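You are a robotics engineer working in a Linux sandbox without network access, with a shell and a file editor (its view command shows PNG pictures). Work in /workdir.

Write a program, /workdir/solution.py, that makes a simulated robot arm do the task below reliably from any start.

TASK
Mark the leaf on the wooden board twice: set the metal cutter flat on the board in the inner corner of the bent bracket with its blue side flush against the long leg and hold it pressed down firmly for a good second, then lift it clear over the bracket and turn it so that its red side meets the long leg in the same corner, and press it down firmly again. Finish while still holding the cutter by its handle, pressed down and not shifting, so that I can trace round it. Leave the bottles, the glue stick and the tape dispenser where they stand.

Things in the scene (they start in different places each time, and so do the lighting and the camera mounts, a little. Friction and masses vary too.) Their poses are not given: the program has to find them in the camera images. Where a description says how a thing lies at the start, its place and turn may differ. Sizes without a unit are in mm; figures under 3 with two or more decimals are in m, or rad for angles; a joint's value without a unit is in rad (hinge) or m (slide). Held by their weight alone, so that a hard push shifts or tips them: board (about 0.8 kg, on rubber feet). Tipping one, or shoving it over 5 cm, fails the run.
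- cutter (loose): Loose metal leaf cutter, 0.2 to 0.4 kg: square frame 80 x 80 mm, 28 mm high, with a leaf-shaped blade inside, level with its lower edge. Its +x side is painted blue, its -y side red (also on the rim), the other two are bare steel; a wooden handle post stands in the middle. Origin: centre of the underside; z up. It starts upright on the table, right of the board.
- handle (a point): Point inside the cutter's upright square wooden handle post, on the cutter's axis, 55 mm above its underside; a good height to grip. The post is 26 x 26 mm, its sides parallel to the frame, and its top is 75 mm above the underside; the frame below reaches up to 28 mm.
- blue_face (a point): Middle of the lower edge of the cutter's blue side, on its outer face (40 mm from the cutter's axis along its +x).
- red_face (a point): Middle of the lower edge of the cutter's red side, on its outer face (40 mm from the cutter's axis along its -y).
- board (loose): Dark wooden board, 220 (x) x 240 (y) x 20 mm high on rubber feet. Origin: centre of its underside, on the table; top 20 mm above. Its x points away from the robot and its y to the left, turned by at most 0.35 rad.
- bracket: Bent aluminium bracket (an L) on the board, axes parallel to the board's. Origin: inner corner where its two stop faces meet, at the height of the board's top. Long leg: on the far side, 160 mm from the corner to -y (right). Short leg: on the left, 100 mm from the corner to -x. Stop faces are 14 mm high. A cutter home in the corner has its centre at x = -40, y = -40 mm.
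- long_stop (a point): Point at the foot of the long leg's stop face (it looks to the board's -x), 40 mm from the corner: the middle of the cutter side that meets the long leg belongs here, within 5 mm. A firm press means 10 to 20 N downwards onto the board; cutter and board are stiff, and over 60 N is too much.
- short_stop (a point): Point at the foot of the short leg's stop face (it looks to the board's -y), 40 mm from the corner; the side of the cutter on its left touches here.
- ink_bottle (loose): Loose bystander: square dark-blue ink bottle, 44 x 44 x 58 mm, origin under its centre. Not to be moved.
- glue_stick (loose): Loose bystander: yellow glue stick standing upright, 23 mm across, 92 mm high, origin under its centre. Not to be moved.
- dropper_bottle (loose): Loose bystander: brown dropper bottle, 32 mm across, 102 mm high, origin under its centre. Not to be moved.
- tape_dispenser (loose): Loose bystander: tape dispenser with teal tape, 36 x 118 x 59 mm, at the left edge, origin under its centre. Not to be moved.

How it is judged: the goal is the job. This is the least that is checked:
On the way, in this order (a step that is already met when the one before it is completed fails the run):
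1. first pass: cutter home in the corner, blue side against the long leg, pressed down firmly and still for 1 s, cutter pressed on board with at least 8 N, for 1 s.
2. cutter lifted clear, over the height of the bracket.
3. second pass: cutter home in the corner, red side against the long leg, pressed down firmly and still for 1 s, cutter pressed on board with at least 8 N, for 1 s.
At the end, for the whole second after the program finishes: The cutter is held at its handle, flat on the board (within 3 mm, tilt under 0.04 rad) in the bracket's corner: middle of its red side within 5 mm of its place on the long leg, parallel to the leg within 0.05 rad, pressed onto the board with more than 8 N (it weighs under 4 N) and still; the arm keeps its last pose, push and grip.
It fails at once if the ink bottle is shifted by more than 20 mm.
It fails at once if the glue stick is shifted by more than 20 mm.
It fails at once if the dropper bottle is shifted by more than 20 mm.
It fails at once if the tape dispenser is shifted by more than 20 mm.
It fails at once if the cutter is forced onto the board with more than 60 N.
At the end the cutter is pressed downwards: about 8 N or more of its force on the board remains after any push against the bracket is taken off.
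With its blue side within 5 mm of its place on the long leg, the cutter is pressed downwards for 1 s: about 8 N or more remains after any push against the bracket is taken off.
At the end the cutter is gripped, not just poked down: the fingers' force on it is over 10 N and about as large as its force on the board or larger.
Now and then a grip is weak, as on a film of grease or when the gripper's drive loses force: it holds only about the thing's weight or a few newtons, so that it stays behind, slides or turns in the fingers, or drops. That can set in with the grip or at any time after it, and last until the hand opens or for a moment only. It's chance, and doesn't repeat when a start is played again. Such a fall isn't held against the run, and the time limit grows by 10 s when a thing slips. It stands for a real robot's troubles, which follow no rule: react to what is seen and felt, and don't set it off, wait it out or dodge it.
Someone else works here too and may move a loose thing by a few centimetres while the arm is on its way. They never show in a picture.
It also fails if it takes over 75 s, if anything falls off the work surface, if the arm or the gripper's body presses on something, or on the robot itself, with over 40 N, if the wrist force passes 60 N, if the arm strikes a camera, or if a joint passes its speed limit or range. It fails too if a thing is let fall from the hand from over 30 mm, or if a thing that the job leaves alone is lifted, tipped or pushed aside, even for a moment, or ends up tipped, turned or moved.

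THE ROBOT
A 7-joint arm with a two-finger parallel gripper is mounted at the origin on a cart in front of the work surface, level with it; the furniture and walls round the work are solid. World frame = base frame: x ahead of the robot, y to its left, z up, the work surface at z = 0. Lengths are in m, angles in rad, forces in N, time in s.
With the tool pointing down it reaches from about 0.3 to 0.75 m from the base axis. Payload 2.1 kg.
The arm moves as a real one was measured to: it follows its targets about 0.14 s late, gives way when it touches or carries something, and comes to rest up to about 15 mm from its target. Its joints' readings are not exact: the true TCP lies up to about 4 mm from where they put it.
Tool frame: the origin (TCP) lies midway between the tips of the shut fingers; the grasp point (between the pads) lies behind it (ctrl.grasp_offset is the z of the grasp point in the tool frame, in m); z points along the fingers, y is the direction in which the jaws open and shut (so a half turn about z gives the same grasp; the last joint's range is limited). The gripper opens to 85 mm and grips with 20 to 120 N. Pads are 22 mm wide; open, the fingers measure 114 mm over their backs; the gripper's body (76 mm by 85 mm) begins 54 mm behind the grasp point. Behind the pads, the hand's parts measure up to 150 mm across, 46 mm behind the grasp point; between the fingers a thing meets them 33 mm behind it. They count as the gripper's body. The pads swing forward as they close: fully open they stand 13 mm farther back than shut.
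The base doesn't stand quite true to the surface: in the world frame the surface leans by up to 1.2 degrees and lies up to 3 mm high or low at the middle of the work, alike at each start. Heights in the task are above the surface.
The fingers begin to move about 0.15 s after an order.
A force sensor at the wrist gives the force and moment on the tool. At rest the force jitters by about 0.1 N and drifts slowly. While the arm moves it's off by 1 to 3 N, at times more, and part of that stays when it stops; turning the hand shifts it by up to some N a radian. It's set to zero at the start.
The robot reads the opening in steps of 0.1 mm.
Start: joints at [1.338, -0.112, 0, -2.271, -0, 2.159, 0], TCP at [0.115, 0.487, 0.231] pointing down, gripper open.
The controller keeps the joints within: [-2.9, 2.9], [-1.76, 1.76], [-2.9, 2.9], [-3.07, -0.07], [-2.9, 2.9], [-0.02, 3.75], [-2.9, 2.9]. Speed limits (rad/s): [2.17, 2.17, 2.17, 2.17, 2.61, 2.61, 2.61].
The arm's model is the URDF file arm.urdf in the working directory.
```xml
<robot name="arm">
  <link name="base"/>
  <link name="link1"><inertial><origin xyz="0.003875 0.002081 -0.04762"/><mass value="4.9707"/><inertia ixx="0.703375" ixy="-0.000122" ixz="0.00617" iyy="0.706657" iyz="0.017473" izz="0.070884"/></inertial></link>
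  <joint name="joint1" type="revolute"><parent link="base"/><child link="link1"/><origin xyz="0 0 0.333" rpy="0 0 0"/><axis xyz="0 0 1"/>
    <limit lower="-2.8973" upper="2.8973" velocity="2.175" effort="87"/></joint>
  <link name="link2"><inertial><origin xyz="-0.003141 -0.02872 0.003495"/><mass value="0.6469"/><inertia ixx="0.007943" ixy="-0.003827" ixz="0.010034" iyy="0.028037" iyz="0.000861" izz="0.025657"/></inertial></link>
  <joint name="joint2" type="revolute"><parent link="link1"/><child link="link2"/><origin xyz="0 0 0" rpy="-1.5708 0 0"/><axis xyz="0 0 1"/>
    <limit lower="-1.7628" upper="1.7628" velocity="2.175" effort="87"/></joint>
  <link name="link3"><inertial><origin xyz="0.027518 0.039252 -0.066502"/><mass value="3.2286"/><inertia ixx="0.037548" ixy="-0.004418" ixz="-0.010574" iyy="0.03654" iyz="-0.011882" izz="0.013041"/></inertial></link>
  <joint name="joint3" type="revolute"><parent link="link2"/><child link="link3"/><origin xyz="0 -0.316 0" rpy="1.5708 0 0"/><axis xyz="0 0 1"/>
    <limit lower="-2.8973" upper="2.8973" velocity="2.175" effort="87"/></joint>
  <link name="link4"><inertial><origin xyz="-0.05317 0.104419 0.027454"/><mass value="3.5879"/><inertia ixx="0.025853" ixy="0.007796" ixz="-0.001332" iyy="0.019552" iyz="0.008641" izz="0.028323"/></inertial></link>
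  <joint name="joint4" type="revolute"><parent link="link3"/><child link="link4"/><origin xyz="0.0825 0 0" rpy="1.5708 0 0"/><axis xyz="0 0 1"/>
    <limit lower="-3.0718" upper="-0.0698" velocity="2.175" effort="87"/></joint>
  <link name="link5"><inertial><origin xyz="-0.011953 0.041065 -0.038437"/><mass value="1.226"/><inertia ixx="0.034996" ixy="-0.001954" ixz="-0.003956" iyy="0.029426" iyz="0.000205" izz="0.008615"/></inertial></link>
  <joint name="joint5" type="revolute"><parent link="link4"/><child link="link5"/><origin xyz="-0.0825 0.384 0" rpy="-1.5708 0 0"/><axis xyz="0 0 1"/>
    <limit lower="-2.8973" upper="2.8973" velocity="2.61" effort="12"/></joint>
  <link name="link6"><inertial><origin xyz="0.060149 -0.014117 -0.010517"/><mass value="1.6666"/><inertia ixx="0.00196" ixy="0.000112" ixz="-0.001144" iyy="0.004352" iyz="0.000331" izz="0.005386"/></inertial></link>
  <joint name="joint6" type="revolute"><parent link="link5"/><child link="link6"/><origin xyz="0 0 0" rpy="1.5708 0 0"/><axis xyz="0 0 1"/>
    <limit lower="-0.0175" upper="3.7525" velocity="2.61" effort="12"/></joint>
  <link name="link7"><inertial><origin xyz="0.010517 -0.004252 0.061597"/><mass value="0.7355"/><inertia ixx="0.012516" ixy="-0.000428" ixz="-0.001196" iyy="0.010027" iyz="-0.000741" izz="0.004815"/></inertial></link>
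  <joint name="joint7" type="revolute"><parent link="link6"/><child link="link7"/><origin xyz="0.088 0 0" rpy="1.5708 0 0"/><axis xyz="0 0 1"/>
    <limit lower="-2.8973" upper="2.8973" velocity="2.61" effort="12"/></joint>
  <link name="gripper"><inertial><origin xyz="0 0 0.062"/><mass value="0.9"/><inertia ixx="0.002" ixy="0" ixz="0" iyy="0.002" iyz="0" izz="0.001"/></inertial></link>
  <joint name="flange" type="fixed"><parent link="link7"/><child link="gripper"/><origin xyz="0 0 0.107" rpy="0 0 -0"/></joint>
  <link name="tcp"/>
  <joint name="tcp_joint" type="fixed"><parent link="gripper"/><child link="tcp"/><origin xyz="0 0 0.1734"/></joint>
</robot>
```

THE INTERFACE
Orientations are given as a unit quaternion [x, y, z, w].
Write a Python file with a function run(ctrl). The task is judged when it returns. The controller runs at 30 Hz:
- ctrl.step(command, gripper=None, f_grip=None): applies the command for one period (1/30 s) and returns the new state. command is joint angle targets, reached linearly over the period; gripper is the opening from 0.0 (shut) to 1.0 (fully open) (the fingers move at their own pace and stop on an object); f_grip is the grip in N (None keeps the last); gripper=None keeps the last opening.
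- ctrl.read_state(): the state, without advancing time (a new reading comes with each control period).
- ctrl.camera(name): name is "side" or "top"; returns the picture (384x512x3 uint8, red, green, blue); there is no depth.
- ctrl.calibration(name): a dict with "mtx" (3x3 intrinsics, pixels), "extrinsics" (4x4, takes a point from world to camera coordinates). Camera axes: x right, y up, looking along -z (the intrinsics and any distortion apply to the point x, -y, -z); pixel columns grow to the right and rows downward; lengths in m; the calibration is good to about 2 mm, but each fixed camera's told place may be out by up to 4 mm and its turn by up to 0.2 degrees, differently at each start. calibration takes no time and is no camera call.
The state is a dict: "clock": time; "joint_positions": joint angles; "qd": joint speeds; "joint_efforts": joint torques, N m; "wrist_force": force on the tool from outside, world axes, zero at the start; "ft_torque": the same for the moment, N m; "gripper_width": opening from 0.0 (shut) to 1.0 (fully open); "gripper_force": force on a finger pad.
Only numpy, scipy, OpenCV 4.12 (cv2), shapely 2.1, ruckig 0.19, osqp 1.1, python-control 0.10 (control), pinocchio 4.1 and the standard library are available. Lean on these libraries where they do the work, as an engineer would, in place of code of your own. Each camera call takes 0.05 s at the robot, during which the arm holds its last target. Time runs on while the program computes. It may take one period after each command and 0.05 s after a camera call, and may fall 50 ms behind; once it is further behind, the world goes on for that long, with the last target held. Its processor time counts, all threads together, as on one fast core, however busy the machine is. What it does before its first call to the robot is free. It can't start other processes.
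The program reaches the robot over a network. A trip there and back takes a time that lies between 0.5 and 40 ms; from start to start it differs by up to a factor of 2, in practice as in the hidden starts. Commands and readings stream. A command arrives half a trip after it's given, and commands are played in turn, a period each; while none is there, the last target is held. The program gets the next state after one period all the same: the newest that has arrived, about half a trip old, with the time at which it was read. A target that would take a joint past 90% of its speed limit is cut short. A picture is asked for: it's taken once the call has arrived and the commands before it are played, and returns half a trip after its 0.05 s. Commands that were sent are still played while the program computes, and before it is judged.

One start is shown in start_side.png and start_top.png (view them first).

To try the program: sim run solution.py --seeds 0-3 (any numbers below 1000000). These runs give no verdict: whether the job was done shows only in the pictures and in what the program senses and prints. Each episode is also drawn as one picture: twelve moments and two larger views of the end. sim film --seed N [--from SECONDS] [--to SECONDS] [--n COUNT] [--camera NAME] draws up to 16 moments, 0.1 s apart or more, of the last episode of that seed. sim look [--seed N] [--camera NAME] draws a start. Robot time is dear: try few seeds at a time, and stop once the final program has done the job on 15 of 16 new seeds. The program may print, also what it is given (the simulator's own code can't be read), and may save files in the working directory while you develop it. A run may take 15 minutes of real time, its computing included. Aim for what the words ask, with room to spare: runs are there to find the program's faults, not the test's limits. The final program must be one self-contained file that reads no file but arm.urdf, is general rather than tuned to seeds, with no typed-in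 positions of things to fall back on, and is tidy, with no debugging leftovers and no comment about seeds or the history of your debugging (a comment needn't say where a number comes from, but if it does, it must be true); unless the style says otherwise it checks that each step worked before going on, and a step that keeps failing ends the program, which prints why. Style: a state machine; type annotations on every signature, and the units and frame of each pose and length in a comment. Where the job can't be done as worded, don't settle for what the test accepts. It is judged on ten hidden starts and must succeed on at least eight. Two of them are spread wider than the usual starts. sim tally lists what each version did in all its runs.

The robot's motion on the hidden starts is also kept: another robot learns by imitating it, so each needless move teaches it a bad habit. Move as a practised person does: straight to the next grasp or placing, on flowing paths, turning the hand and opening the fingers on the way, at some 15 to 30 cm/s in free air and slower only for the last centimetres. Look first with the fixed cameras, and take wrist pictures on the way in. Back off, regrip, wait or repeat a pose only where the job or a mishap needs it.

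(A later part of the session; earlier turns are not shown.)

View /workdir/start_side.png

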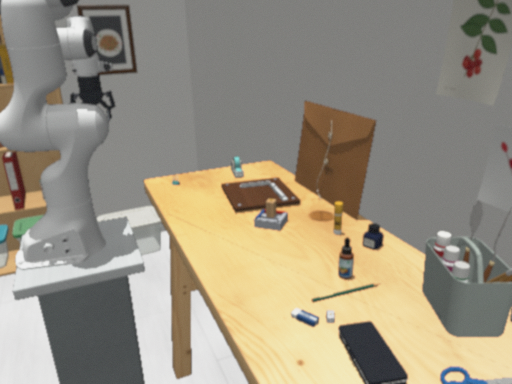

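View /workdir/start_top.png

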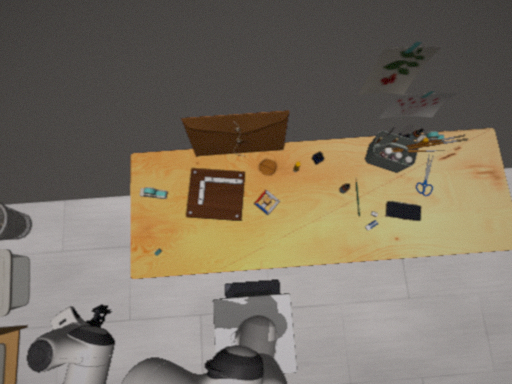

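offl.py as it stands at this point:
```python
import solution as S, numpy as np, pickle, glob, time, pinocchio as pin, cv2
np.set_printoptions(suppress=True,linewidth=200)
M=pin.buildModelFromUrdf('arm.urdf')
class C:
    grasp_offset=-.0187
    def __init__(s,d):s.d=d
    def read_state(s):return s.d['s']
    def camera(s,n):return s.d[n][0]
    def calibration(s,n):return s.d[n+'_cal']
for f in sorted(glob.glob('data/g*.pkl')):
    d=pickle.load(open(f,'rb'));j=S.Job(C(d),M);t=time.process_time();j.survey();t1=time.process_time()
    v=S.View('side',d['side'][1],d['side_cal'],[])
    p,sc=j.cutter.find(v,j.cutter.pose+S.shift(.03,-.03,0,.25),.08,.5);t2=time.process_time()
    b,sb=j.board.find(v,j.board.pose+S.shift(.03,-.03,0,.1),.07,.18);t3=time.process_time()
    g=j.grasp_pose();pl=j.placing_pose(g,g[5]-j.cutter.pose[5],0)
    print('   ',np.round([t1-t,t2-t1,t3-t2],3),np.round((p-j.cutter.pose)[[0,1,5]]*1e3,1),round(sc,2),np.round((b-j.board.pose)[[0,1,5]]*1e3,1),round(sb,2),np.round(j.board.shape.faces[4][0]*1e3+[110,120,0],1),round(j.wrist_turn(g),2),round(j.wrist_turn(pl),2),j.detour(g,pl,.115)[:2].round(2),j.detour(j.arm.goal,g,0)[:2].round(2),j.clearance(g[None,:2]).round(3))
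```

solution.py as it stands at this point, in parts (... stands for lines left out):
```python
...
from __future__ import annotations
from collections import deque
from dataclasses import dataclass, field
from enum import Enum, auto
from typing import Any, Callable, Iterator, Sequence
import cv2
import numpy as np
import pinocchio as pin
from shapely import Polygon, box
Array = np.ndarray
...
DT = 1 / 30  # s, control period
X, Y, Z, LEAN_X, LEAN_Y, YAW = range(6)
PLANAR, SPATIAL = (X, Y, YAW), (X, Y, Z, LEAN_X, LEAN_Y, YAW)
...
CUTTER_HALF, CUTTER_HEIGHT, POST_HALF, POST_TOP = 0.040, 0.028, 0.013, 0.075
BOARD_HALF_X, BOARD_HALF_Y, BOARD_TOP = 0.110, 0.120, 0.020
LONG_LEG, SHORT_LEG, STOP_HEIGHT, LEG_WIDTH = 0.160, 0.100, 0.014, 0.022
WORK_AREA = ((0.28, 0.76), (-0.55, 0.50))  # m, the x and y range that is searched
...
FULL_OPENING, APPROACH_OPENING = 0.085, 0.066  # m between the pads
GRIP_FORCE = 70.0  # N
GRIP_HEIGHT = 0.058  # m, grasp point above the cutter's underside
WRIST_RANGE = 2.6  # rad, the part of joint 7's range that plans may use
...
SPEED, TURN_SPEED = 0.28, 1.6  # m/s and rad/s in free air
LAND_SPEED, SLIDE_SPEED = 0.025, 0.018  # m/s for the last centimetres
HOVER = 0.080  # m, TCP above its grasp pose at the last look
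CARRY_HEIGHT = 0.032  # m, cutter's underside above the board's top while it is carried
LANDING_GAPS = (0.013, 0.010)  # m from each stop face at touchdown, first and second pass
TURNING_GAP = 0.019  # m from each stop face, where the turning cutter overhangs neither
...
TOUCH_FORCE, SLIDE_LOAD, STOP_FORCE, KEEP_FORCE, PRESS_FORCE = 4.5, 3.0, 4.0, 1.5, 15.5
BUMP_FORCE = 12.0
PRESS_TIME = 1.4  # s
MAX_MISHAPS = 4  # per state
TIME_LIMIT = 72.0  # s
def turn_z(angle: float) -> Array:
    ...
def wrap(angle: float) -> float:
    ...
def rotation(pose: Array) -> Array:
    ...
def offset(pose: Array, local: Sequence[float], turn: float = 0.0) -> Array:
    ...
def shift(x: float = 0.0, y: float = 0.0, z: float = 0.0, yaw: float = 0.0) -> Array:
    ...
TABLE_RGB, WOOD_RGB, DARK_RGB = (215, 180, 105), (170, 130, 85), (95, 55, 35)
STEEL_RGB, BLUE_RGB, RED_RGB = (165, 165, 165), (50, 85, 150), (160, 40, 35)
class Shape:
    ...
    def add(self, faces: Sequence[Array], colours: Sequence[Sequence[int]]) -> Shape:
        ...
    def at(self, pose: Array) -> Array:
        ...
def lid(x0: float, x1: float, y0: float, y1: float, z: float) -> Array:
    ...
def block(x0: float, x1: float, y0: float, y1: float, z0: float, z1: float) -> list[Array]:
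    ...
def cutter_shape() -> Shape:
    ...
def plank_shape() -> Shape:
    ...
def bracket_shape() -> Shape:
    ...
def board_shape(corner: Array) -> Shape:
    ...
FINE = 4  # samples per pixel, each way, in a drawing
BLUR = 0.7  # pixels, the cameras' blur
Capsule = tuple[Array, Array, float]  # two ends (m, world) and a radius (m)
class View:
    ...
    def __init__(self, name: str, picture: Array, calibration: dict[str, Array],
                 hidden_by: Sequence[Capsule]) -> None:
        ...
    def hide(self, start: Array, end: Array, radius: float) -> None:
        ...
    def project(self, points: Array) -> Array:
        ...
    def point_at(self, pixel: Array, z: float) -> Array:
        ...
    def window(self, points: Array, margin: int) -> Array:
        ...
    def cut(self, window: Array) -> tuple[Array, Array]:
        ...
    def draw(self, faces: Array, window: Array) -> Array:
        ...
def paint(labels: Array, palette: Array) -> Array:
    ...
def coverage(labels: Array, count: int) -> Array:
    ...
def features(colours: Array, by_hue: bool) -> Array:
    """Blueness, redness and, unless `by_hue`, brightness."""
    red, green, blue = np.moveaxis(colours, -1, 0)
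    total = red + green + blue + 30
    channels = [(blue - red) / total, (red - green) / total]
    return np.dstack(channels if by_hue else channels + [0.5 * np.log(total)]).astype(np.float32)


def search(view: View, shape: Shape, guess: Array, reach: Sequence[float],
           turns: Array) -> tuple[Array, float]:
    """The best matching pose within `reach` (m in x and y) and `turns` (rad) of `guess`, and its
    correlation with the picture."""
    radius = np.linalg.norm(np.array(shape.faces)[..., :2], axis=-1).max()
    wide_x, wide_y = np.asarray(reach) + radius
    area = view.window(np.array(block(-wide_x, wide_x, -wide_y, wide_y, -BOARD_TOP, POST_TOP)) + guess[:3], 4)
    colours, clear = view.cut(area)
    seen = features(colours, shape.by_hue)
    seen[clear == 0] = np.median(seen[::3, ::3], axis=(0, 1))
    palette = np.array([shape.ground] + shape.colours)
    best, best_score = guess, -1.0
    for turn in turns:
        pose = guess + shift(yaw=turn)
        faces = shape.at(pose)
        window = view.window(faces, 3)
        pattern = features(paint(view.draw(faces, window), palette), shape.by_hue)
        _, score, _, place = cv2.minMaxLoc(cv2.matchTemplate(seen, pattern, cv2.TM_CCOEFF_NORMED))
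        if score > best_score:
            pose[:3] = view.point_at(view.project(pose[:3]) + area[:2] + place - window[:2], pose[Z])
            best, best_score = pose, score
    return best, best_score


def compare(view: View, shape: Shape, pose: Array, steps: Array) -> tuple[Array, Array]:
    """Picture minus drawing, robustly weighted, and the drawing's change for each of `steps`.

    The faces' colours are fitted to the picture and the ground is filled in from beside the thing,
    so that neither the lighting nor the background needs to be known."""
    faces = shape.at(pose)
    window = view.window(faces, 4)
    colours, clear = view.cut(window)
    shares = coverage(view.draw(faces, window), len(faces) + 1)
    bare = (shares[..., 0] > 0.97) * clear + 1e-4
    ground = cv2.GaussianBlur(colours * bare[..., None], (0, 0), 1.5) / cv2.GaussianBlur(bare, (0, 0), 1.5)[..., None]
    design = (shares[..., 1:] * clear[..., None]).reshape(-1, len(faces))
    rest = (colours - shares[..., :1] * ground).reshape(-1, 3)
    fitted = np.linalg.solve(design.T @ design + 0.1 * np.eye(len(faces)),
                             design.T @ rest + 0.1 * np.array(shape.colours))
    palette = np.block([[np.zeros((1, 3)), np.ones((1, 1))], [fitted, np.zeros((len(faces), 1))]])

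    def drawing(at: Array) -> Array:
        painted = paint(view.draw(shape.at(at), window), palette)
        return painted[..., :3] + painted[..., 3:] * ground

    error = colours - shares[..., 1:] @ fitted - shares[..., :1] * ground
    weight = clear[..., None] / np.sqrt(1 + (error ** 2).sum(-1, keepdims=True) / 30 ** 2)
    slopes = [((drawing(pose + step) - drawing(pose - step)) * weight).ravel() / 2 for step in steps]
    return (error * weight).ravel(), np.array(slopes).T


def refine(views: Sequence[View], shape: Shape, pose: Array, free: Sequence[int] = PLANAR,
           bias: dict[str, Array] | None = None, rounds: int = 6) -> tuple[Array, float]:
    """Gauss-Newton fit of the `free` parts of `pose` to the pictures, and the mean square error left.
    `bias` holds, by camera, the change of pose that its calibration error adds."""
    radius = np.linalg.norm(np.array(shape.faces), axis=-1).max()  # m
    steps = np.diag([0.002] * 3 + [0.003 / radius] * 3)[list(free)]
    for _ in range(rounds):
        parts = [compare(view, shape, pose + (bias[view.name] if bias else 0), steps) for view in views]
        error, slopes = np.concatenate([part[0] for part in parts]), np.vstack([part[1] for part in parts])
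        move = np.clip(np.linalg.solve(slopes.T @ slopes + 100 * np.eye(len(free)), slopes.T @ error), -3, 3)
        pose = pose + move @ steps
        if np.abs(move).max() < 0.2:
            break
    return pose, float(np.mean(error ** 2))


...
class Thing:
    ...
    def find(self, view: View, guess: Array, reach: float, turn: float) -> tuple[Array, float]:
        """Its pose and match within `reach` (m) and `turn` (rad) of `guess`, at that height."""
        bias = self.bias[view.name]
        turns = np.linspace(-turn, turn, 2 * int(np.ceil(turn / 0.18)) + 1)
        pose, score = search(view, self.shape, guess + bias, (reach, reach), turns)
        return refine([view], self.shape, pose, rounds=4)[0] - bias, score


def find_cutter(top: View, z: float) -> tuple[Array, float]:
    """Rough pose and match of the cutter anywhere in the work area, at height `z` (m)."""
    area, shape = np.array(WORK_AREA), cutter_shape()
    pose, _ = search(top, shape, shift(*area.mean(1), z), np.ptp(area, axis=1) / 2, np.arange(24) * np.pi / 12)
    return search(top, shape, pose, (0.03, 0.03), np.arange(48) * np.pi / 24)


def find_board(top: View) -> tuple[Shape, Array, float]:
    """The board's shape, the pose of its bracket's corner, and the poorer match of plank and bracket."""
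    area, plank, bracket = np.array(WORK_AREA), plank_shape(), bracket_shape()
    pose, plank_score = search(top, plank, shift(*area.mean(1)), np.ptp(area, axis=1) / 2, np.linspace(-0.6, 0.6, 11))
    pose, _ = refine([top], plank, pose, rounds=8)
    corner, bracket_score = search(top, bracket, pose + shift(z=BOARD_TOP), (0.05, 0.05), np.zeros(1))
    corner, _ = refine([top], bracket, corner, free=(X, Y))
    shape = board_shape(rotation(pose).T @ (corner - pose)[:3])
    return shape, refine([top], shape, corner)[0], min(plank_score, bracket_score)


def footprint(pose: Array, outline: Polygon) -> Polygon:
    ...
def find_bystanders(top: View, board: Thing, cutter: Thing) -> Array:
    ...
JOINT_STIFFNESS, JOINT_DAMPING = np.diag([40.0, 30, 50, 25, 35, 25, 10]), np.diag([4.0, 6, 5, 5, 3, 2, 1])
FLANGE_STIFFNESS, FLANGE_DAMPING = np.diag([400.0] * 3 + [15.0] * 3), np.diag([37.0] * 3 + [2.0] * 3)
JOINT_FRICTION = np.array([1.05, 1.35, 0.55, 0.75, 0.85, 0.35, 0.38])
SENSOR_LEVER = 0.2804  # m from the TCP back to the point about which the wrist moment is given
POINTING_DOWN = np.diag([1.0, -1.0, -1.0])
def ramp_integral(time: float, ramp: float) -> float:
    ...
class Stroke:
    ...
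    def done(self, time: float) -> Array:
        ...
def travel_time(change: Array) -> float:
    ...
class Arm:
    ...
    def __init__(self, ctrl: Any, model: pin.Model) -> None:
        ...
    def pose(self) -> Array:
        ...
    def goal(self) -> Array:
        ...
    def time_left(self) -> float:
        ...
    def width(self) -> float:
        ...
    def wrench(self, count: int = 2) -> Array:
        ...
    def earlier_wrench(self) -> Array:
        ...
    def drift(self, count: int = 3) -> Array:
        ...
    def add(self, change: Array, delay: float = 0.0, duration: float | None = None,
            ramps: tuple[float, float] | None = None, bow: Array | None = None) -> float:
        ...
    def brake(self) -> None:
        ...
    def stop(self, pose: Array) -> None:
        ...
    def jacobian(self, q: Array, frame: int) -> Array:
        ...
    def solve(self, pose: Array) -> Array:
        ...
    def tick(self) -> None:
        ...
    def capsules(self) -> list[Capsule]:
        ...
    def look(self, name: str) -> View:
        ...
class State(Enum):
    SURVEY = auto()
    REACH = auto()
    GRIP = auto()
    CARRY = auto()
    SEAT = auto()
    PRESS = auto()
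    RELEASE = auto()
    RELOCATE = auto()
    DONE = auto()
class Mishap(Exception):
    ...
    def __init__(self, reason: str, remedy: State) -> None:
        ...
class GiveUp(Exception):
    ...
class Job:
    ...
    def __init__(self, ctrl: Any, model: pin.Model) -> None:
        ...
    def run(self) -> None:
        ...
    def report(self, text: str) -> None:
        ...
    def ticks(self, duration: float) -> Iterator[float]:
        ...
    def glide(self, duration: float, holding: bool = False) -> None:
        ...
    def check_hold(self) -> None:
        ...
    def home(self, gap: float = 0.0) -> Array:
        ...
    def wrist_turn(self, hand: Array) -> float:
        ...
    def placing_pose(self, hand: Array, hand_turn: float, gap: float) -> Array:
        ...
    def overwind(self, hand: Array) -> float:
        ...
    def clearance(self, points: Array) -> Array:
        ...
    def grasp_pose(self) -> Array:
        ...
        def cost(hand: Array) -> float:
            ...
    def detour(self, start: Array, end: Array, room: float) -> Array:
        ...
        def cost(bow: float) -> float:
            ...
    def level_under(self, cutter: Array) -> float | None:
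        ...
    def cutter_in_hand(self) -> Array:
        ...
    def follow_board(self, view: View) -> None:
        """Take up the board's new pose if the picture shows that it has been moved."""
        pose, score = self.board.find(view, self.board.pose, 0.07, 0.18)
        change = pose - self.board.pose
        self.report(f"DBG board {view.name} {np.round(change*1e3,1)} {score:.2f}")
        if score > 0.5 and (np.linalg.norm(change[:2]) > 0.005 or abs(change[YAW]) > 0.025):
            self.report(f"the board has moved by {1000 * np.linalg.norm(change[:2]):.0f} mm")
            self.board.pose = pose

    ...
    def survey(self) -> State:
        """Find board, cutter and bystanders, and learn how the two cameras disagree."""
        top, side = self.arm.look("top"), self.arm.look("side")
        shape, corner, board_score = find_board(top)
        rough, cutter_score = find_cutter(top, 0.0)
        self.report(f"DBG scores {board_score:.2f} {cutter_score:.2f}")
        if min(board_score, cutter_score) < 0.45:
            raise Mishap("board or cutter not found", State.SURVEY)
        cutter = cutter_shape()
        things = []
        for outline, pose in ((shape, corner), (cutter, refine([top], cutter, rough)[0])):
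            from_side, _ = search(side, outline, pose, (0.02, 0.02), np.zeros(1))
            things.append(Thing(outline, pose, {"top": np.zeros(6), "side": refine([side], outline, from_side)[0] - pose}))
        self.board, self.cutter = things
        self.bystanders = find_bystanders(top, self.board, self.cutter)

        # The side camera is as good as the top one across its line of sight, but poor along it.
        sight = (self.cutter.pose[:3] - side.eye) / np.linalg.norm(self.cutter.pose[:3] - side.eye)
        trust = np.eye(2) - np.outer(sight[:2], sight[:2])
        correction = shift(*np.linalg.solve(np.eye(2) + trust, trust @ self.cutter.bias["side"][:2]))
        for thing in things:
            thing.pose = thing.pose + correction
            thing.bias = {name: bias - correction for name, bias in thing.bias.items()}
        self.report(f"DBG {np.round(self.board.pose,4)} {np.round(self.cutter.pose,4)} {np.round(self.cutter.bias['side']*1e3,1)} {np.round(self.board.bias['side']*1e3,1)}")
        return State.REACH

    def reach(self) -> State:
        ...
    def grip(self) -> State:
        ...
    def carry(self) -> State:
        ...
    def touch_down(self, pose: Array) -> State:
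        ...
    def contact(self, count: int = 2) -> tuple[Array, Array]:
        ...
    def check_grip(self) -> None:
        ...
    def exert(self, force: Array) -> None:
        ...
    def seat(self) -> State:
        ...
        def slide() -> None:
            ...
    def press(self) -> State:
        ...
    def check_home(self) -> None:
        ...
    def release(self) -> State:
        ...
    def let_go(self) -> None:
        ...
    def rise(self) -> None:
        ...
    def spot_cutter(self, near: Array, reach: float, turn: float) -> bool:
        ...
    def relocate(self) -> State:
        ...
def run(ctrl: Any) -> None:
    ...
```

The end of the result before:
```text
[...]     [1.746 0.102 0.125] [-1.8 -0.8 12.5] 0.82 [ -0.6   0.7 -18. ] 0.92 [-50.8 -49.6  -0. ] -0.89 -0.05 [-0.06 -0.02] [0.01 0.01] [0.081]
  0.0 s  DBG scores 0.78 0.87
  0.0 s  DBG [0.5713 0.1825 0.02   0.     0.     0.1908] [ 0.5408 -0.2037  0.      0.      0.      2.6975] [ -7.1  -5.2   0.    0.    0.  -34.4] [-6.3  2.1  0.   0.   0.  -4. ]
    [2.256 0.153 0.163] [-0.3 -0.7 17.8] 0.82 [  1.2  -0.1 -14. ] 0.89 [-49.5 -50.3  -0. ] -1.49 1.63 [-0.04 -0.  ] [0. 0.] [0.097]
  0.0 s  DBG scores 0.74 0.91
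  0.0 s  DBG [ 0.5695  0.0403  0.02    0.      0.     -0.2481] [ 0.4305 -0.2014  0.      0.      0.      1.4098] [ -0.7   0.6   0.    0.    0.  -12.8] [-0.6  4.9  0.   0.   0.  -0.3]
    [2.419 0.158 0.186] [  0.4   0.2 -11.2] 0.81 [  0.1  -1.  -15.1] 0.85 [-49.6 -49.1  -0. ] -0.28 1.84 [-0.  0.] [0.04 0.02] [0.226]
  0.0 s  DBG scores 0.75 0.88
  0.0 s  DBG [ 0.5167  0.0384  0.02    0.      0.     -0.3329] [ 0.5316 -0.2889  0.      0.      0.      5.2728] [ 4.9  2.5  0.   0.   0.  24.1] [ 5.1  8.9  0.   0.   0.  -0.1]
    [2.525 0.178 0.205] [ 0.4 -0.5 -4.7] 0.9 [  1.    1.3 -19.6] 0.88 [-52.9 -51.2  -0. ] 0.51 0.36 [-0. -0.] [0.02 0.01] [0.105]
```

```bash
cd /workdir; OMP_NUM_THREADS=1 python -m cProfile -s tottime offl.py | grep -A22 tottime | cut -c1-150
```

```text
   ncalls  tottime  percall  cumtime  percall filename:lineno(function)
     1152   19.800    0.017   19.800    0.017 {matchTemplate}
     3006    0.473    0.000    0.473    0.000 {method 'take' of 'numpy.ndarray' objects}
     2910    0.355    0.000    0.355    0.000 {resize}
      304    0.302    0.001    2.242    0.007 solution.py:253(compare)
     3822    0.259    0.000    0.259    0.000 {GaussianBlur}
     3214    0.242    0.000    0.914    0.000 solution.py:196(draw)
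    11246    0.209    0.000    0.209    0.000 {method 'reduce' of 'numpy.ufunc' objects}
      304    0.184    0.001    0.267    0.001 solution.py:213(coverage)
    35878    0.137    0.000    0.137    0.000 {fillConvexPoly}
     5211    0.128    0.000    0.128    0.000 solution.py:174(project)
     1758    0.117    0.000    1.367    0.001 solution.py:270(drawing)
    17/13    0.115    0.007    0.120    0.009 {built-in method _imp.create_dynamic}
    23754    0.112    0.000    0.112    0.000 {built-in method numpy.array}
     3214    0.110    0.000    0.358    0.000 numeric.py:1556(cross)
    21876    0.108    0.000    0.155    0.000 numeric.py:1420(normalize_axis_tuple)
     1248    0.098    0.000    0.204    0.000 solution.py:221(features)
     3598    0.096    0.000    0.121    0.000 solution.py:65(rotation)
       96    0.083    0.001   21.373    0.223 solution.py:229(search)
    19205    0.081    0.000    0.081    0.000 {method 'astype' of 'numpy.ndarray' objects}
    10890    0.076    0.000    0.267    0.000 numeric.py:1482(moveaxis)
     2117    0.073    0.000    0.094    0.000 _index_tricks_impl.py:344(__getitem__)
     3238    0.072    0.000    0.243    0.000 solution.py:99(at)
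```

```bash
cd /workdir; python - <<'E'
s=open('solution.py').read()
a=s.index('def search(');b=s.index('def compare(')
s=s[:a]+'''def search(view: View, shape: Shape, guess: Array, reach: Sequence[float], turns: Sequence[float],
           stride: int = 1) -> tuple[Array, float]:
    """The best matching pose within `reach` (m in x and y) and `turns` (rad) of `guess`, and its
    correlation with the picture, of which every `stride`-th pixel is used."""
    poses = [guess + shift(yaw=turn) for turn in turns]
    placed = np.array([shape.at(pose) for pose in poses])
    window = view.window(placed, 2)
    spread = lid(-reach[0], reach[0], -reach[1], reach[1], 0)
    area = view.window(placed.reshape(-1, 1, 3) + spread, 2)
    colours, clear = view.cut(area)
    seen = features(colours[::stride, ::stride], shape.by_hue)
    seen[:, clear[::stride, ::stride] == 0] = np.median(seen[:, ::3, ::3], axis=(1, 2))[:, None]

    width, height = -(-window[2:] // stride)

    def sums(layer: Array) -> Array:
        total = cv2.integral(layer, sdepth=cv2.CV_64F)
        return total[height:, width:] - total[:-height, width:] - total[height:, :-width] + total[:-height, :-width]

    contrast = np.sqrt(sum(sums(layer ** 2) - sums(layer) ** 2 / (width * height) for layer in seen) + 1e-3)
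    palette = np.array([shape.ground] + shape.colours)
    best, best_score = guess, -1.0
    for pose, faces in zip(poses, placed):
        pattern = features(paint(view.draw(faces, window), palette)[::stride, ::stride], shape.by_hue)
        pattern -= pattern.mean(axis=(1, 2), keepdims=True)
        match = sum(cv2.matchTemplate(layer, part, cv2.TM_CCORR) for layer, part in zip(seen, pattern))
        _, score, _, place = cv2.minMaxLoc(match / (contrast * np.linalg.norm(pattern) + 1e-9))
        if score > best_score:
            pixel = view.project(pose[:3]) + area[:2] + stride * np.array(place) - window[:2]
            best, best_score = np.r_[view.point_at(pixel, pose[Z]), pose[3:]], score
    return best, best_score


'''+s[b:]
s=s.replace('''np.dstack(channels if by_hue else channels + [0.5 * np.log(total)]).astype(np.float32)''','''np.array(channels if by_hue else channels + [0.5 * np.log(total)], np.float32)''')
s=s.replace('"""Blueness, redness and, unless `by_hue`, brightness."""','"""Layers of blueness, redness and, unless `by_hue`, brightness."""')
s=s.replace('''        turns = np.linspace(-turn, turn, 2 * int(np.ceil(turn / 0.18)) + 1)
        pose, score = search(view, self.shape, guess + bias, (reach, reach), turns)
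        return refine([view], self.shape, pose, rounds=4)[0] - bias, score
''','''        pose, score = search(view, self.shape, guess + bias, (reach, reach), [0.0])
        rounds = 3
        if turn and (score < 0.7 or np.linalg.norm((pose - guess - bias)[:2]) > 0.006):
            pose, _ = search(view, self.shape, guess + bias, (reach, reach), np.linspace(-turn, turn, 9), stride=2)
            pose, score = search(view, self.shape, pose, (0.01, 0.01), [0.0])
            rounds = 6
        return refine([view], self.shape, pose, rounds=rounds)[0] - bias, score
''')
s=s.replace('''    pose, _ = search(top, shape, shift(*area.mean(1), z), np.ptp(area, axis=1) / 2, np.arange(24) * np.pi / 12)
    return search(top, shape, pose, (0.03, 0.03), np.arange(48) * np.pi / 24)''','''    turns = np.linspace(-np.pi, np.pi, 24, endpoint=False)
    pose, _ = search(top, shape, shift(*area.mean(1), z), np.ptp(area, axis=1) / 2, turns, stride=2)
    return search(top, shape, pose, (0.02, 0.02), turns)''')
s=s.replace('''np.ptp(area, axis=1) / 2, np.linspace(-0.6, 0.6, 11))''','''np.ptp(area, axis=1) / 2,
                               np.linspace(-0.6, 0.6, 13), stride=2)''')
s=s.replace("(0.05, 0.05), np.zeros(1))","(0.09, 0.09), [0.0])").replace("np.zeros(1))","[0.0])")
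s=s.replace('''        move = np.clip(np.linalg.solve(slopes.T @ slopes + 100 * np.eye(len(free)), slopes.T @ error), -3, 3)''','''        move = np.linalg.solve(slopes.T @ slopes + 100 * np.eye(len(free)), slopes.T @ error)
        move = np.clip(1.3 * move, -3, 3)  # lengthened, as the fitted colours soak up part of the error''')
s=s.replace("self.board.find(view, self.board.pose, 0.07, 0.18)","self.board.find(view, self.board.pose, 0.07, 0.28)")
open('solution.py','w').write(s)
E
OMP_NUM_THREADS=1 python offl.py | grep -v 'DBG \['
cat > dev.py <<'E'
import pickle, time, numpy as np, glob, sys
sys.path.insert(0,'/workdir')
import solution as S, pinocchio as pin
class P:
    def __init__(s,c): s.c=c;s.L=[];s.I=[];s.grasp_offset=c.grasp_offset;s.job=None;s.state=None
    def read_state(s): return s.c.read_state()
    def calibration(s,n): return s.c.calibration(n)
    def camera(s,n):
        im=s.c.camera(n);s.I.append((n,im,s.c.calibration(n),s.c.read_state()));return im
    def step(s,q,g=None,f=None):
        st=s.c.step(q,g,f);a=s.job.arm
        s.L.append(dict(st,qc=np.array(q),qr=a.q.copy(),ref=a.reference.copy(),push=a.push.copy(),trim=a.trim.copy(),tare=s.job.tare.copy(),g=g,pose=a.poses[-1],contact=a.in_contact));return st
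def run(c,cls=P):
    p=cls(c);p.job=S.Job(p,pin.buildModelFromUrdf('arm.urdf'))
    try: p.job.run()
    finally:
        n=len(glob.glob('data/r*.pkl'));print('log',n)
        pickle.dump((p.L,p.I),open(f'data/r{n:03d}.pkl','wb'))
E
cat > pl.py <<'E'
import sys,pickle,numpy as np
import matplotlib; matplotlib.use('Agg'); import matplotlib.pyplot as plt
L,I=pickle.load(open(f'data/r{int(sys.argv[1]):03d}.pkl','rb'))
t0,t1=(float(sys.argv[2]),float(sys.argv[3])) if len(sys.argv)>2 else (0,99)
L=[l for l in L if t0<=l['clock']<=t1]
g=lambda k:np.array([l[k] for l in L]);t=g('clock');ref=g('ref');p=g('pose')[1:];ref=ref[:-1];T=t[:-1]
f,a=plt.subplots(7,1,figsize=(18,17),sharex=True)
a[0].plot(T,p[:,2]*1e3,'.-',T,ref[:,2]*1e3,T[1:],np.linalg.norm(np.diff(p[:,:3],axis=0),axis=1)/np.diff(T)*300,t,g('gripper_width')*85,t,g('gripper_force'));a[0].legend(['z','zref','v(300=1)','w','fg']);a[0].set_ylim(0,140)
a[1].plot(T,(p-ref)[:,:3]*1e3);a[1].set_ylim(-15,15);a[2].plot(T,(p-ref)[:,3:]);a[2].set_ylim(-.05,.05)
a[3].plot(t,g('wrist_force'));a[3].set_prop_cycle(None);a[3].plot(t,-g('push')[:,:3],'--');a[4].plot(t,g('ft_torque'))
a[5].plot(t,g('qc')-g('qr'));a[5].set_ylim(-.2,.2);a[6].plot(t,g('trim'));a[6].legend(range(1,8))
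for x in a:x.grid()
plt.tight_layout();plt.savefig('t.png',dpi=85)
E
```

```text
  0.0 s  DBG scores 0.77 0.82
    [0.597 0.065 0.192] [0.1 0.3 0.5] 0.93 [-0.9 -0.4 -1.5] 0.87 [-50.3 -52.8  -0. ] -0.65 0.51 [-0.  0.] [0.02 0.01] [0.235]
  0.0 s  DBG scores 0.78 0.86
    [0.56  0.098 0.216] [-0.2  0.  -5.1] 0.83 [-2.  -1.  -8.5] 0.88 [-50.4 -50.9  -0. ] -2.0 1.86 [-0.  0.] [0.03 0.01] [0.14]
  0.0 s  DBG scores 0.79 0.89
    [0.44  0.032 0.15 ] [-0.3  1.2 -1.8] 0.86 [ 0.6 -0.7 -1.4] 0.9 [-50.  -50.5  -0. ] -0.49 1.69 [-0.  0.] [0.07 0.02] [0.264]
  0.0 s  DBG scores 0.76 0.85
    [0.324 0.042 0.144] [-0.3  0.  -7.9] 0.91 [ 0.2 -0.8 -4.8] 0.89 [-49.2 -50.6  -0. ] -0.13 0.65 [-0. -0.] [0. 0.] [0.131]
  0.0 s  DBG scores 0.78 0.76
    [0.36  0.045 0.128] [ 0.3 -0.1  2.4] 0.91 [-0.3  1.2  0.4] 0.88 [-51.1 -50.7  -0. ] 0.02 0.65 [-0.  0.] [0.05 0.02] [0.132]
  0.0 s  DBG scores 0.83 0.83
    [0.307 0.044 0.144] [  0.5  -0.4 -13.2] 0.93 [-1.4  0.3 -0.9] 0.91 [-49.6 -49.6  -0. ] 1.06 0.45 [-0.03 -0.  ] [0. 0.] [0.112]
  0.0 s  DBG scores 0.81 0.81
    [0.345 0.034 0.147] [-0.1 -0.1  9.1] 0.88 [-0.6  0.   0.1] 0.87 [-49.2 -50.2  -0. ] 0.53 0.37 [-0. -0.] [0.02 0.01] [0.227]
  0.0 s  DBG scores 0.80 0.78
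    [0.384 0.062 0.153] [-0.5  0.3  0.9] 0.92 [-0.3  0.1  0.6] 0.91 [-50.2 -50.   -0. ] 0.35 0.28 [-0.  0.] [0.05 0.02] [0.13]
  0.0 s  DBG scores 0.79 0.79
    [0.374 0.047 0.208] [-0.1 -0.2  1.5] 0.85 [ 0.2  0.2 -0.2] 0.93 [-50.7 -49.5  -0. ] -0.9 -0.05 [-0.06 -0.02] [0.01 0.01] [0.081]
  0.0 s  DBG scores 0.82 0.83
    [0.35  0.041 0.156] [ 0.1  0.1 -0. ] 0.86 [ 0.  -0.6 -1.4] 0.9 [-49.9 -49.9  -0. ] -1.48 1.63 [-0.04 -0.  ] [0. 0.] [0.097]
  0.0 s  DBG scores 0.74 0.84
    [0.341 0.039 0.139] [ 0.2  0.  -8. ] 0.87 [ 0.7 -0.8 -1.4] 0.88 [-49.7 -49.1  -0. ] -0.28 1.84 [-0.  0.] [0.04 0.02] [0.226]
  0.0 s  DBG scores 0.76 0.86
    [0.382 0.036 0.16 ] [-0.1 -0.1  2.4] 0.93 [ 0.3  0.7 -2.1] 0.89 [-51.1 -52.   -0. ] 0.52 0.36 [-0. -0.] [0.02 0.01] [0.105]
```

```bash
cd /workdir; sim run dev.py --seeds 0; python pl.py 0
```

View /workdir/t.png

```text
seed 0: ran (18.59 s, 0.2 s of it while the program computed)
  peaks (forces smoothed over 0.04 s; joint_speed as a share of its limit): {'wrist_N': 17.78, 'joint_speed': 0.64}
  printed:
      0.1 s  DBG scores 0.76 0.85
      0.1 s  DBG [ 0.5214  0.1748  0.02    0.      0.     -0.3406] [ 0.5632 -0.1562  0.      0.      0.     -0.1378] [ -4.5  -5.3   0.    0.    0.  -37.1] [-2.4 -0.4  0.   0.   0.  -3.5]
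      3.5 s  DBG hover [-2.4 -0.7  0.   0.   0.  28.7] 0.91
      4.5 s  DBG board top [-0.1 -0.2  0.   0.   0.  -0.6] 0.94
      4.7 s  DBG grip 0.0250 68.9 err [ 1.2  0.7  0.5 -0.7 -3.6  1.6]
      4.8 s  DBG inhand [-1.1 -4.4 -0.6  0.6  3.1 20. ] moved [ 0.  -3.9  0.   0.   0.  21.4] 0.90
      6.6 s  DBG board side [ -0.6  -4.8   0.    0.    0.  -16.3] 0.75
      7.8 s  DBG touch 2.4 z 0.0623 tare [ 0.84 -0.98 -3.05  0.05  0.07 -0.01] err [ 1.  -1.   0.   1.2 -3.2 -3.7]
      8.9 s  DBG seated [10.4 14.3  0.8] err [ 0.   0.   0.8 -2.9 10.2  6.2]
     10.4 s  DBG home [  0.8  -1.    0.    0.    0.  -10.2] 0.90 board [-2.1 -4.9  0.   0.   0.  -9.9]
     11.2 s  pass 1 pressed with 16.0 N  DBG [  2.5   2.5 -16. ] cop [35. 32.] pose [ 0.4686  0.1512  0.0622 -0.0007  0.0029 -0.335 ] lean [1.2  0.52]
     11.2 s  DBG felt [-1.7  0.7]
     13.9 s  DBG touch 0.6 z 0.0628 tare [-0.19  0.3  -3.04  0.02  0.01 -0.  ] err [ 2.1 -1.1  0.   1.  -3.1 -3.5]
     15.1 s  DBG seated [ 7.  13.3  0.7] err [ 0.   0.   0.7 -2.7  8.5 -0.3]
     16.5 s  DBG home [  1.6   3.1   0.    0.    0.  -18.3] 0.77 board [-3.  -4.   0.   0.   0.   1.6]
     17.3 s  pass 2 pressed with 16.1 N  DBG [  2.5   2.5 -16.1] cop [31. 34.] pose [ 0.4683  0.1537  0.0627 -0.0019  0.0057  1.2294] lean [0.84 0.76]
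     17.3 s  DBG felt [-2.   3.3]
    log 1
seed 0 drawn, picture: /workdir/pics/film_14_0.png
1 run
Traceback (most recent call last):
  File "/workdir/pl.py", line 3, in <module>
    L,I=pickle.load(open(f'data/r{int(sys.argv[1]):03d}.pkl','rb'))
                    ~~~~^^^^^^^^^^^^^^^^^^^^^^^^^^^^^^^^^^^^^^^^^^
FileNotFoundError: [Errno 2] No such file or directory: 'data/r000.pkl'
```

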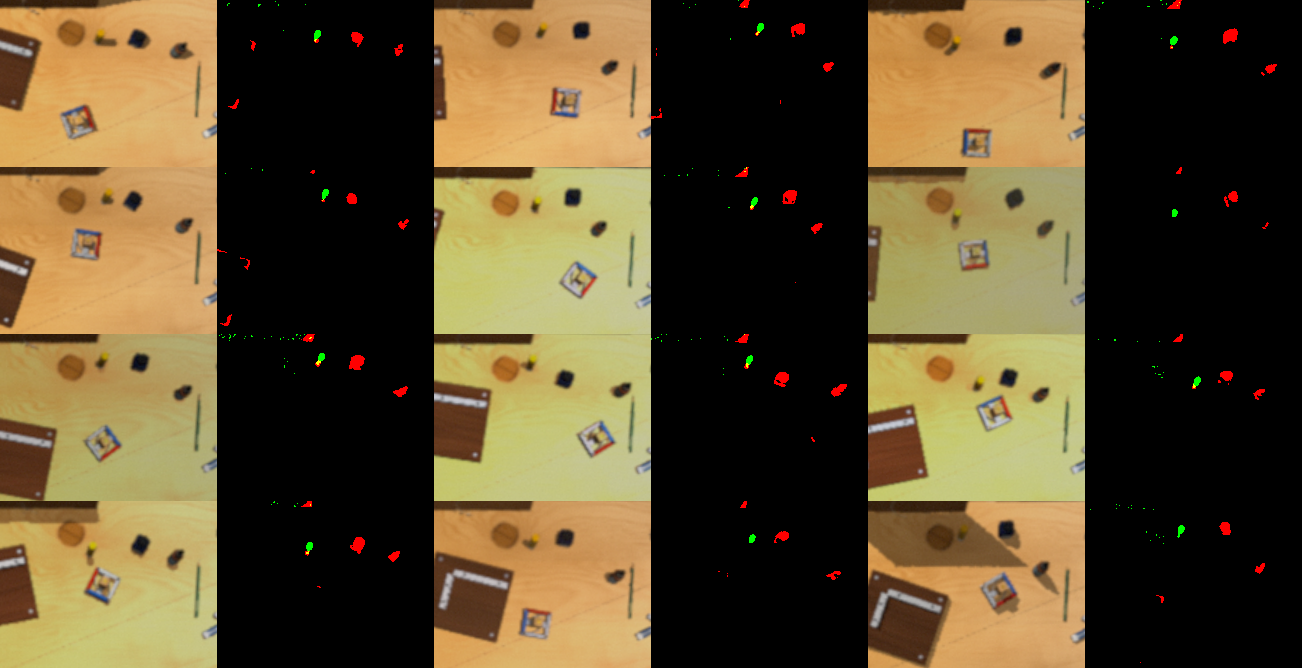

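```bash
cd /workdir; python pl.py 1
```

View /workdir/t.png

View /workdir/pics/film_14_0.png

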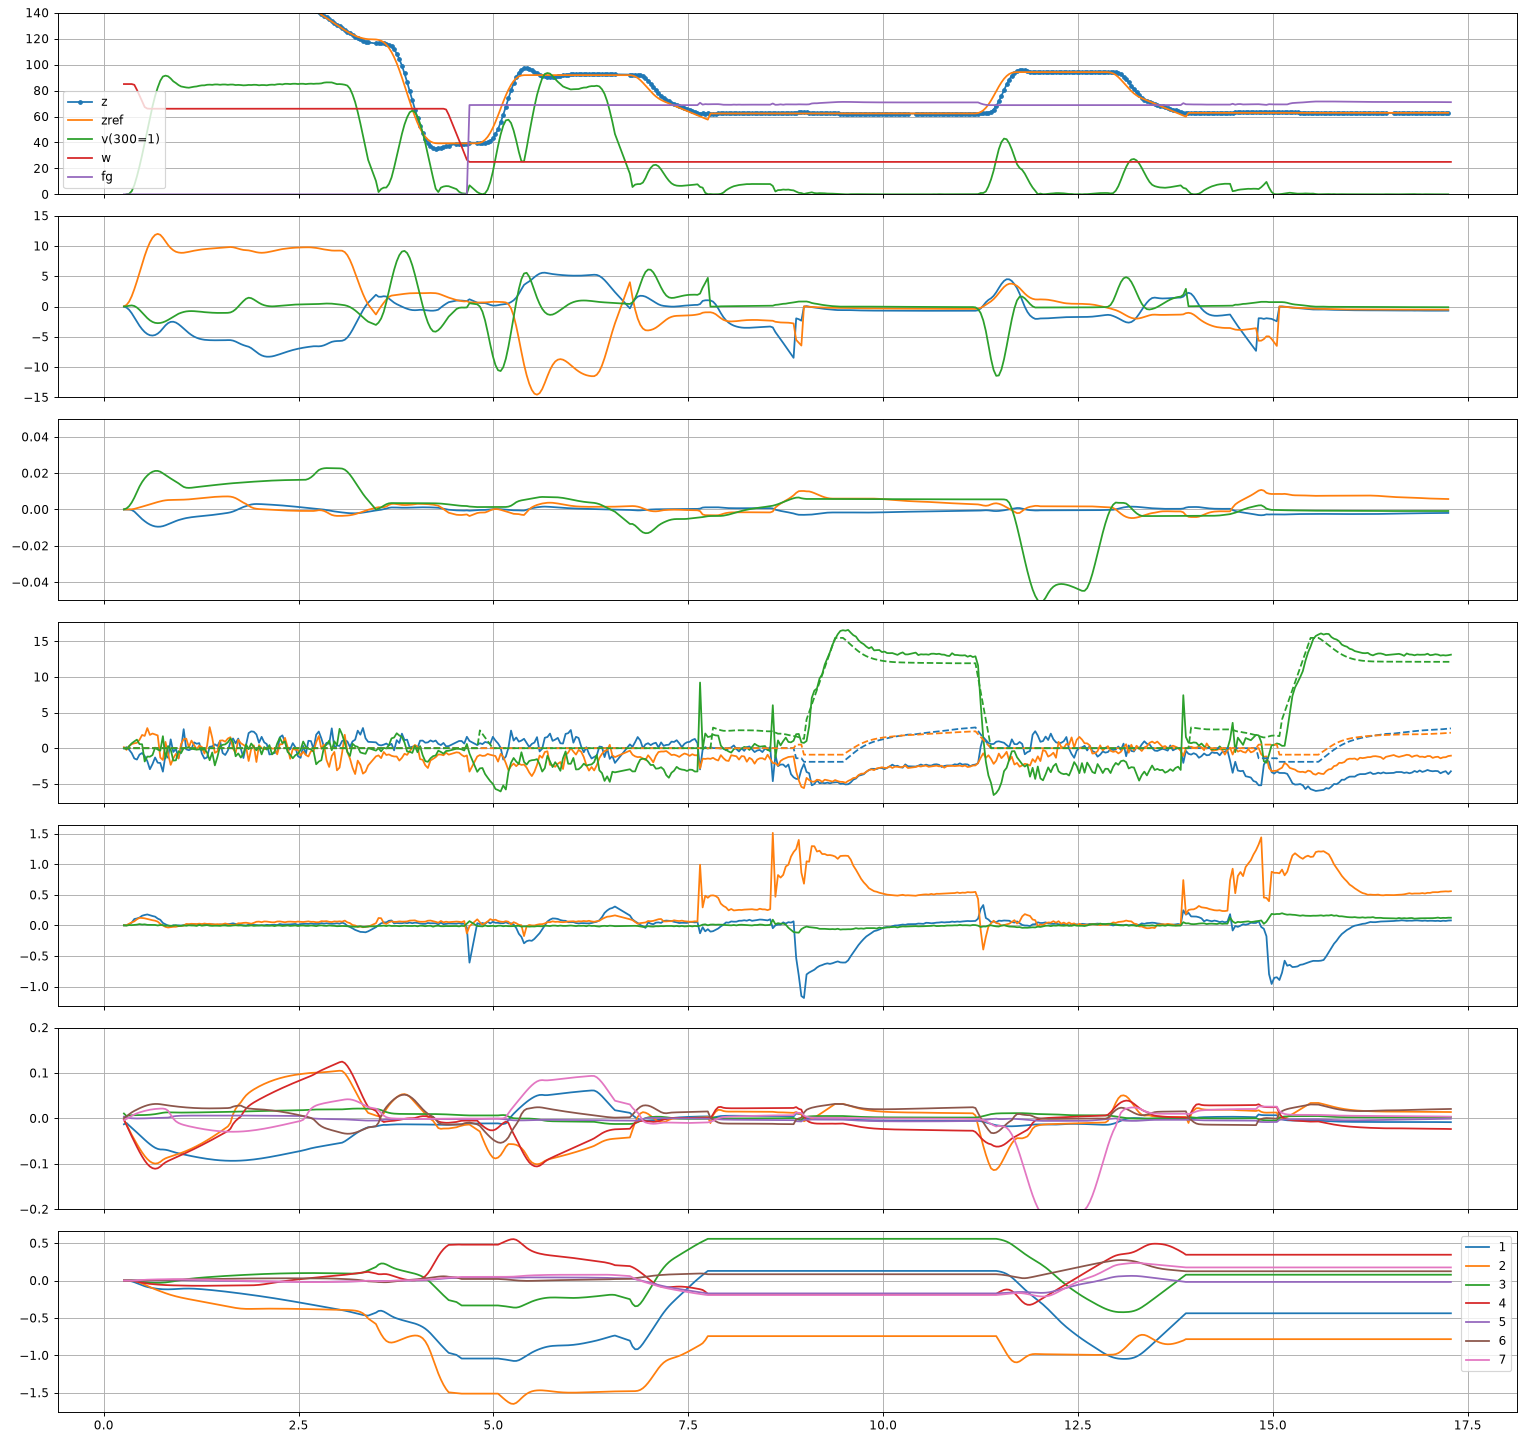

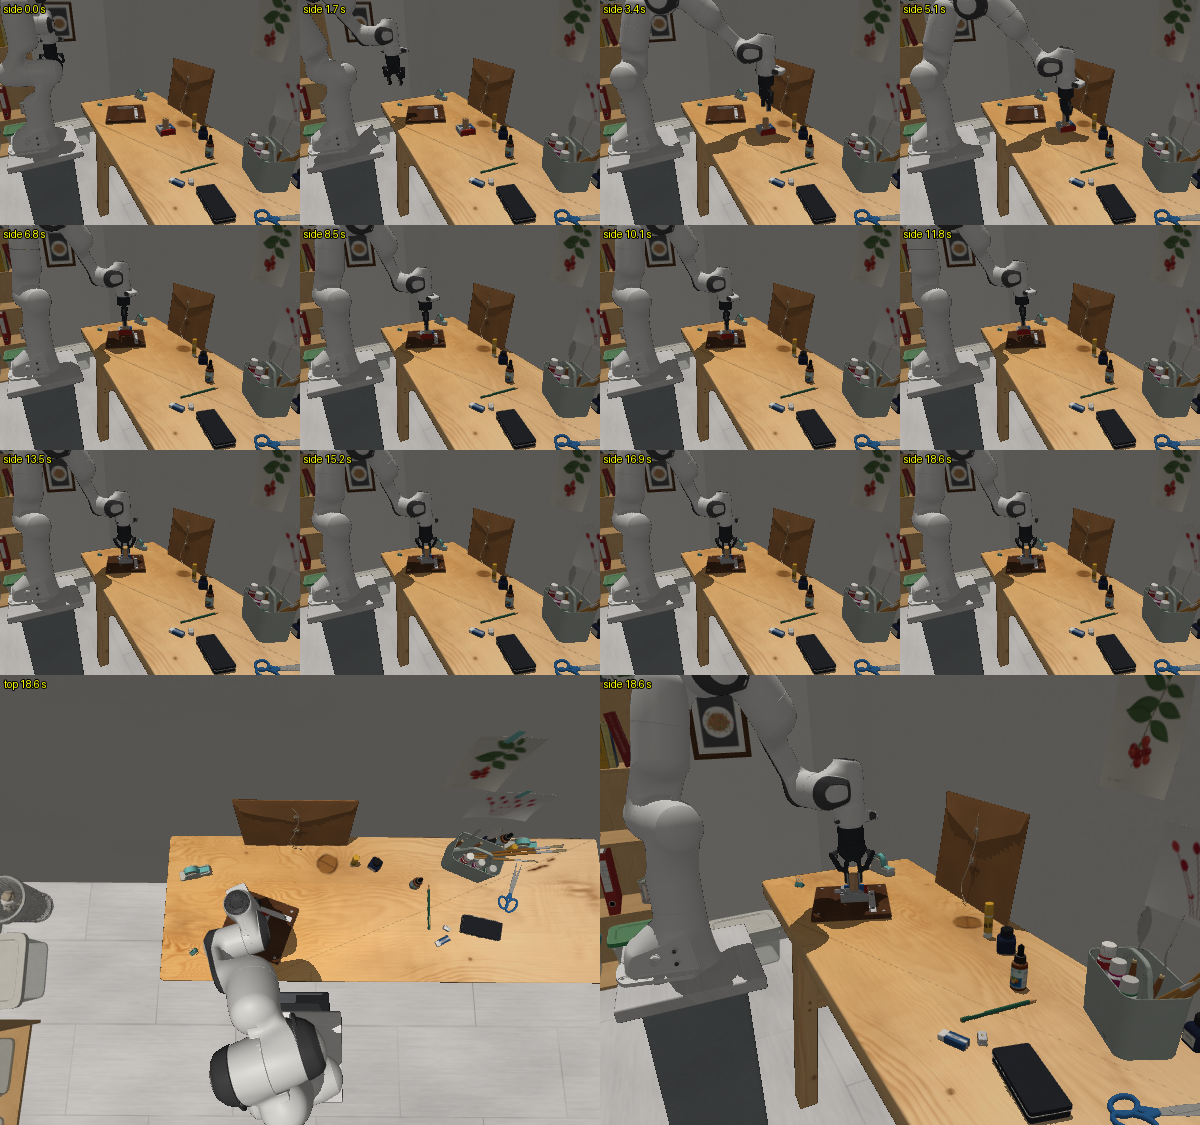

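```bash
cd /workdir; cat > id2.py <<'E'
import sys,pickle,numpy as np,pinocchio as pin
np.set_printoptions(precision=2,suppress=True,linewidth=200)
M=pin.buildModelFromUrdf('arm.urdf');D=M.createData()
for n in sys.argv[1:]:
    L,I=pickle.load(open(f'data/r{int(n):03d}.pkl','rb'))
    g=lambda k:np.array([l[k] for l in L]);t=g('clock');q=g('joint_positions');qd=g('qd');tau=g('joint_efforts')
    qdd=np.gradient(qd,t,axis=0);ID=np.array([pin.rnea(M,D,a,b,c).copy() for a,b,c in zip(q,qd,qdd)])
    free=(g('gripper_force')<1);out=[]
    for j in range(7):
        m=(free|(j in(0,6)))&(abs(qd[:,j])>.02)&~g('contact')
        A=np.c_[np.sign(qd[:,j]),np.ones(len(t)),qdd[:,j],qd[:,j]][m]
        out.append(np.linalg.lstsq(A,(tau-ID)[m,j],rcond=1e-3)[0] if m.sum()>10 else np.zeros(4))
    print(n,'fric/bias/arm/visc');print(np.array(out).T)
E
python id2.py 1; cat > masks.py <<'E'
import sys,pickle,numpy as np,cv2,solution as S,pinocchio as pin
L,I=pickle.load(open(f'data/r{int(sys.argv[1]):03d}.pkl','rb'))
class C:
    def read_state(s):return I[0][3]
a=S.Arm(C(),pin.buildModelFromUrdf('arm.urdf'));P=[]
for n,im,cal,st in I[2:14]:
    a.state=st;v=S.View(n,im,cal,a.capsules());u=v.project(a.pose[:3] if n=='side' else np.array([.5,.05,0])).astype(int)
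    w=cv2.resize(im,None,fx=4,fy=4,interpolation=cv2.INTER_CUBIC);c,_=cv2.findContours(cv2.resize(1-v.clear,None,fx=4,fy=4,interpolation=0),cv2.RETR_LIST,1)
    cv2.drawContours(w,c,-1,(0,255,0),1);w=cv2.getRectSubPix(w,(520,400),(4.*u[0],4.*u[1]));cv2.putText(w,'%.1f'%st['clock'],(5,20),0,.7,(255,255,255),2);P.append(w)
while len(P)%3:P.append(0*P[0])
cv2.imwrite('s.png',np.vstack([np.hstack(P[i:i+3]) for i in range(0,len(P),3)])[...,::-1])
E
python masks.py 1
```

View /workdir/s.png

```text
1 fric/bias/arm/visc
[[ 1.13  1.43  0.    0.92  0.    0.34  0.4 ]
 [-0.46 -1.28  0.    0.41  0.    0.04 -0.01]
 [-0.11  0.23  0.    0.1   0.    0.05  0.03]
 [-0.7   0.31  0.   -0.14  0.    0.09 -0.06]]
```

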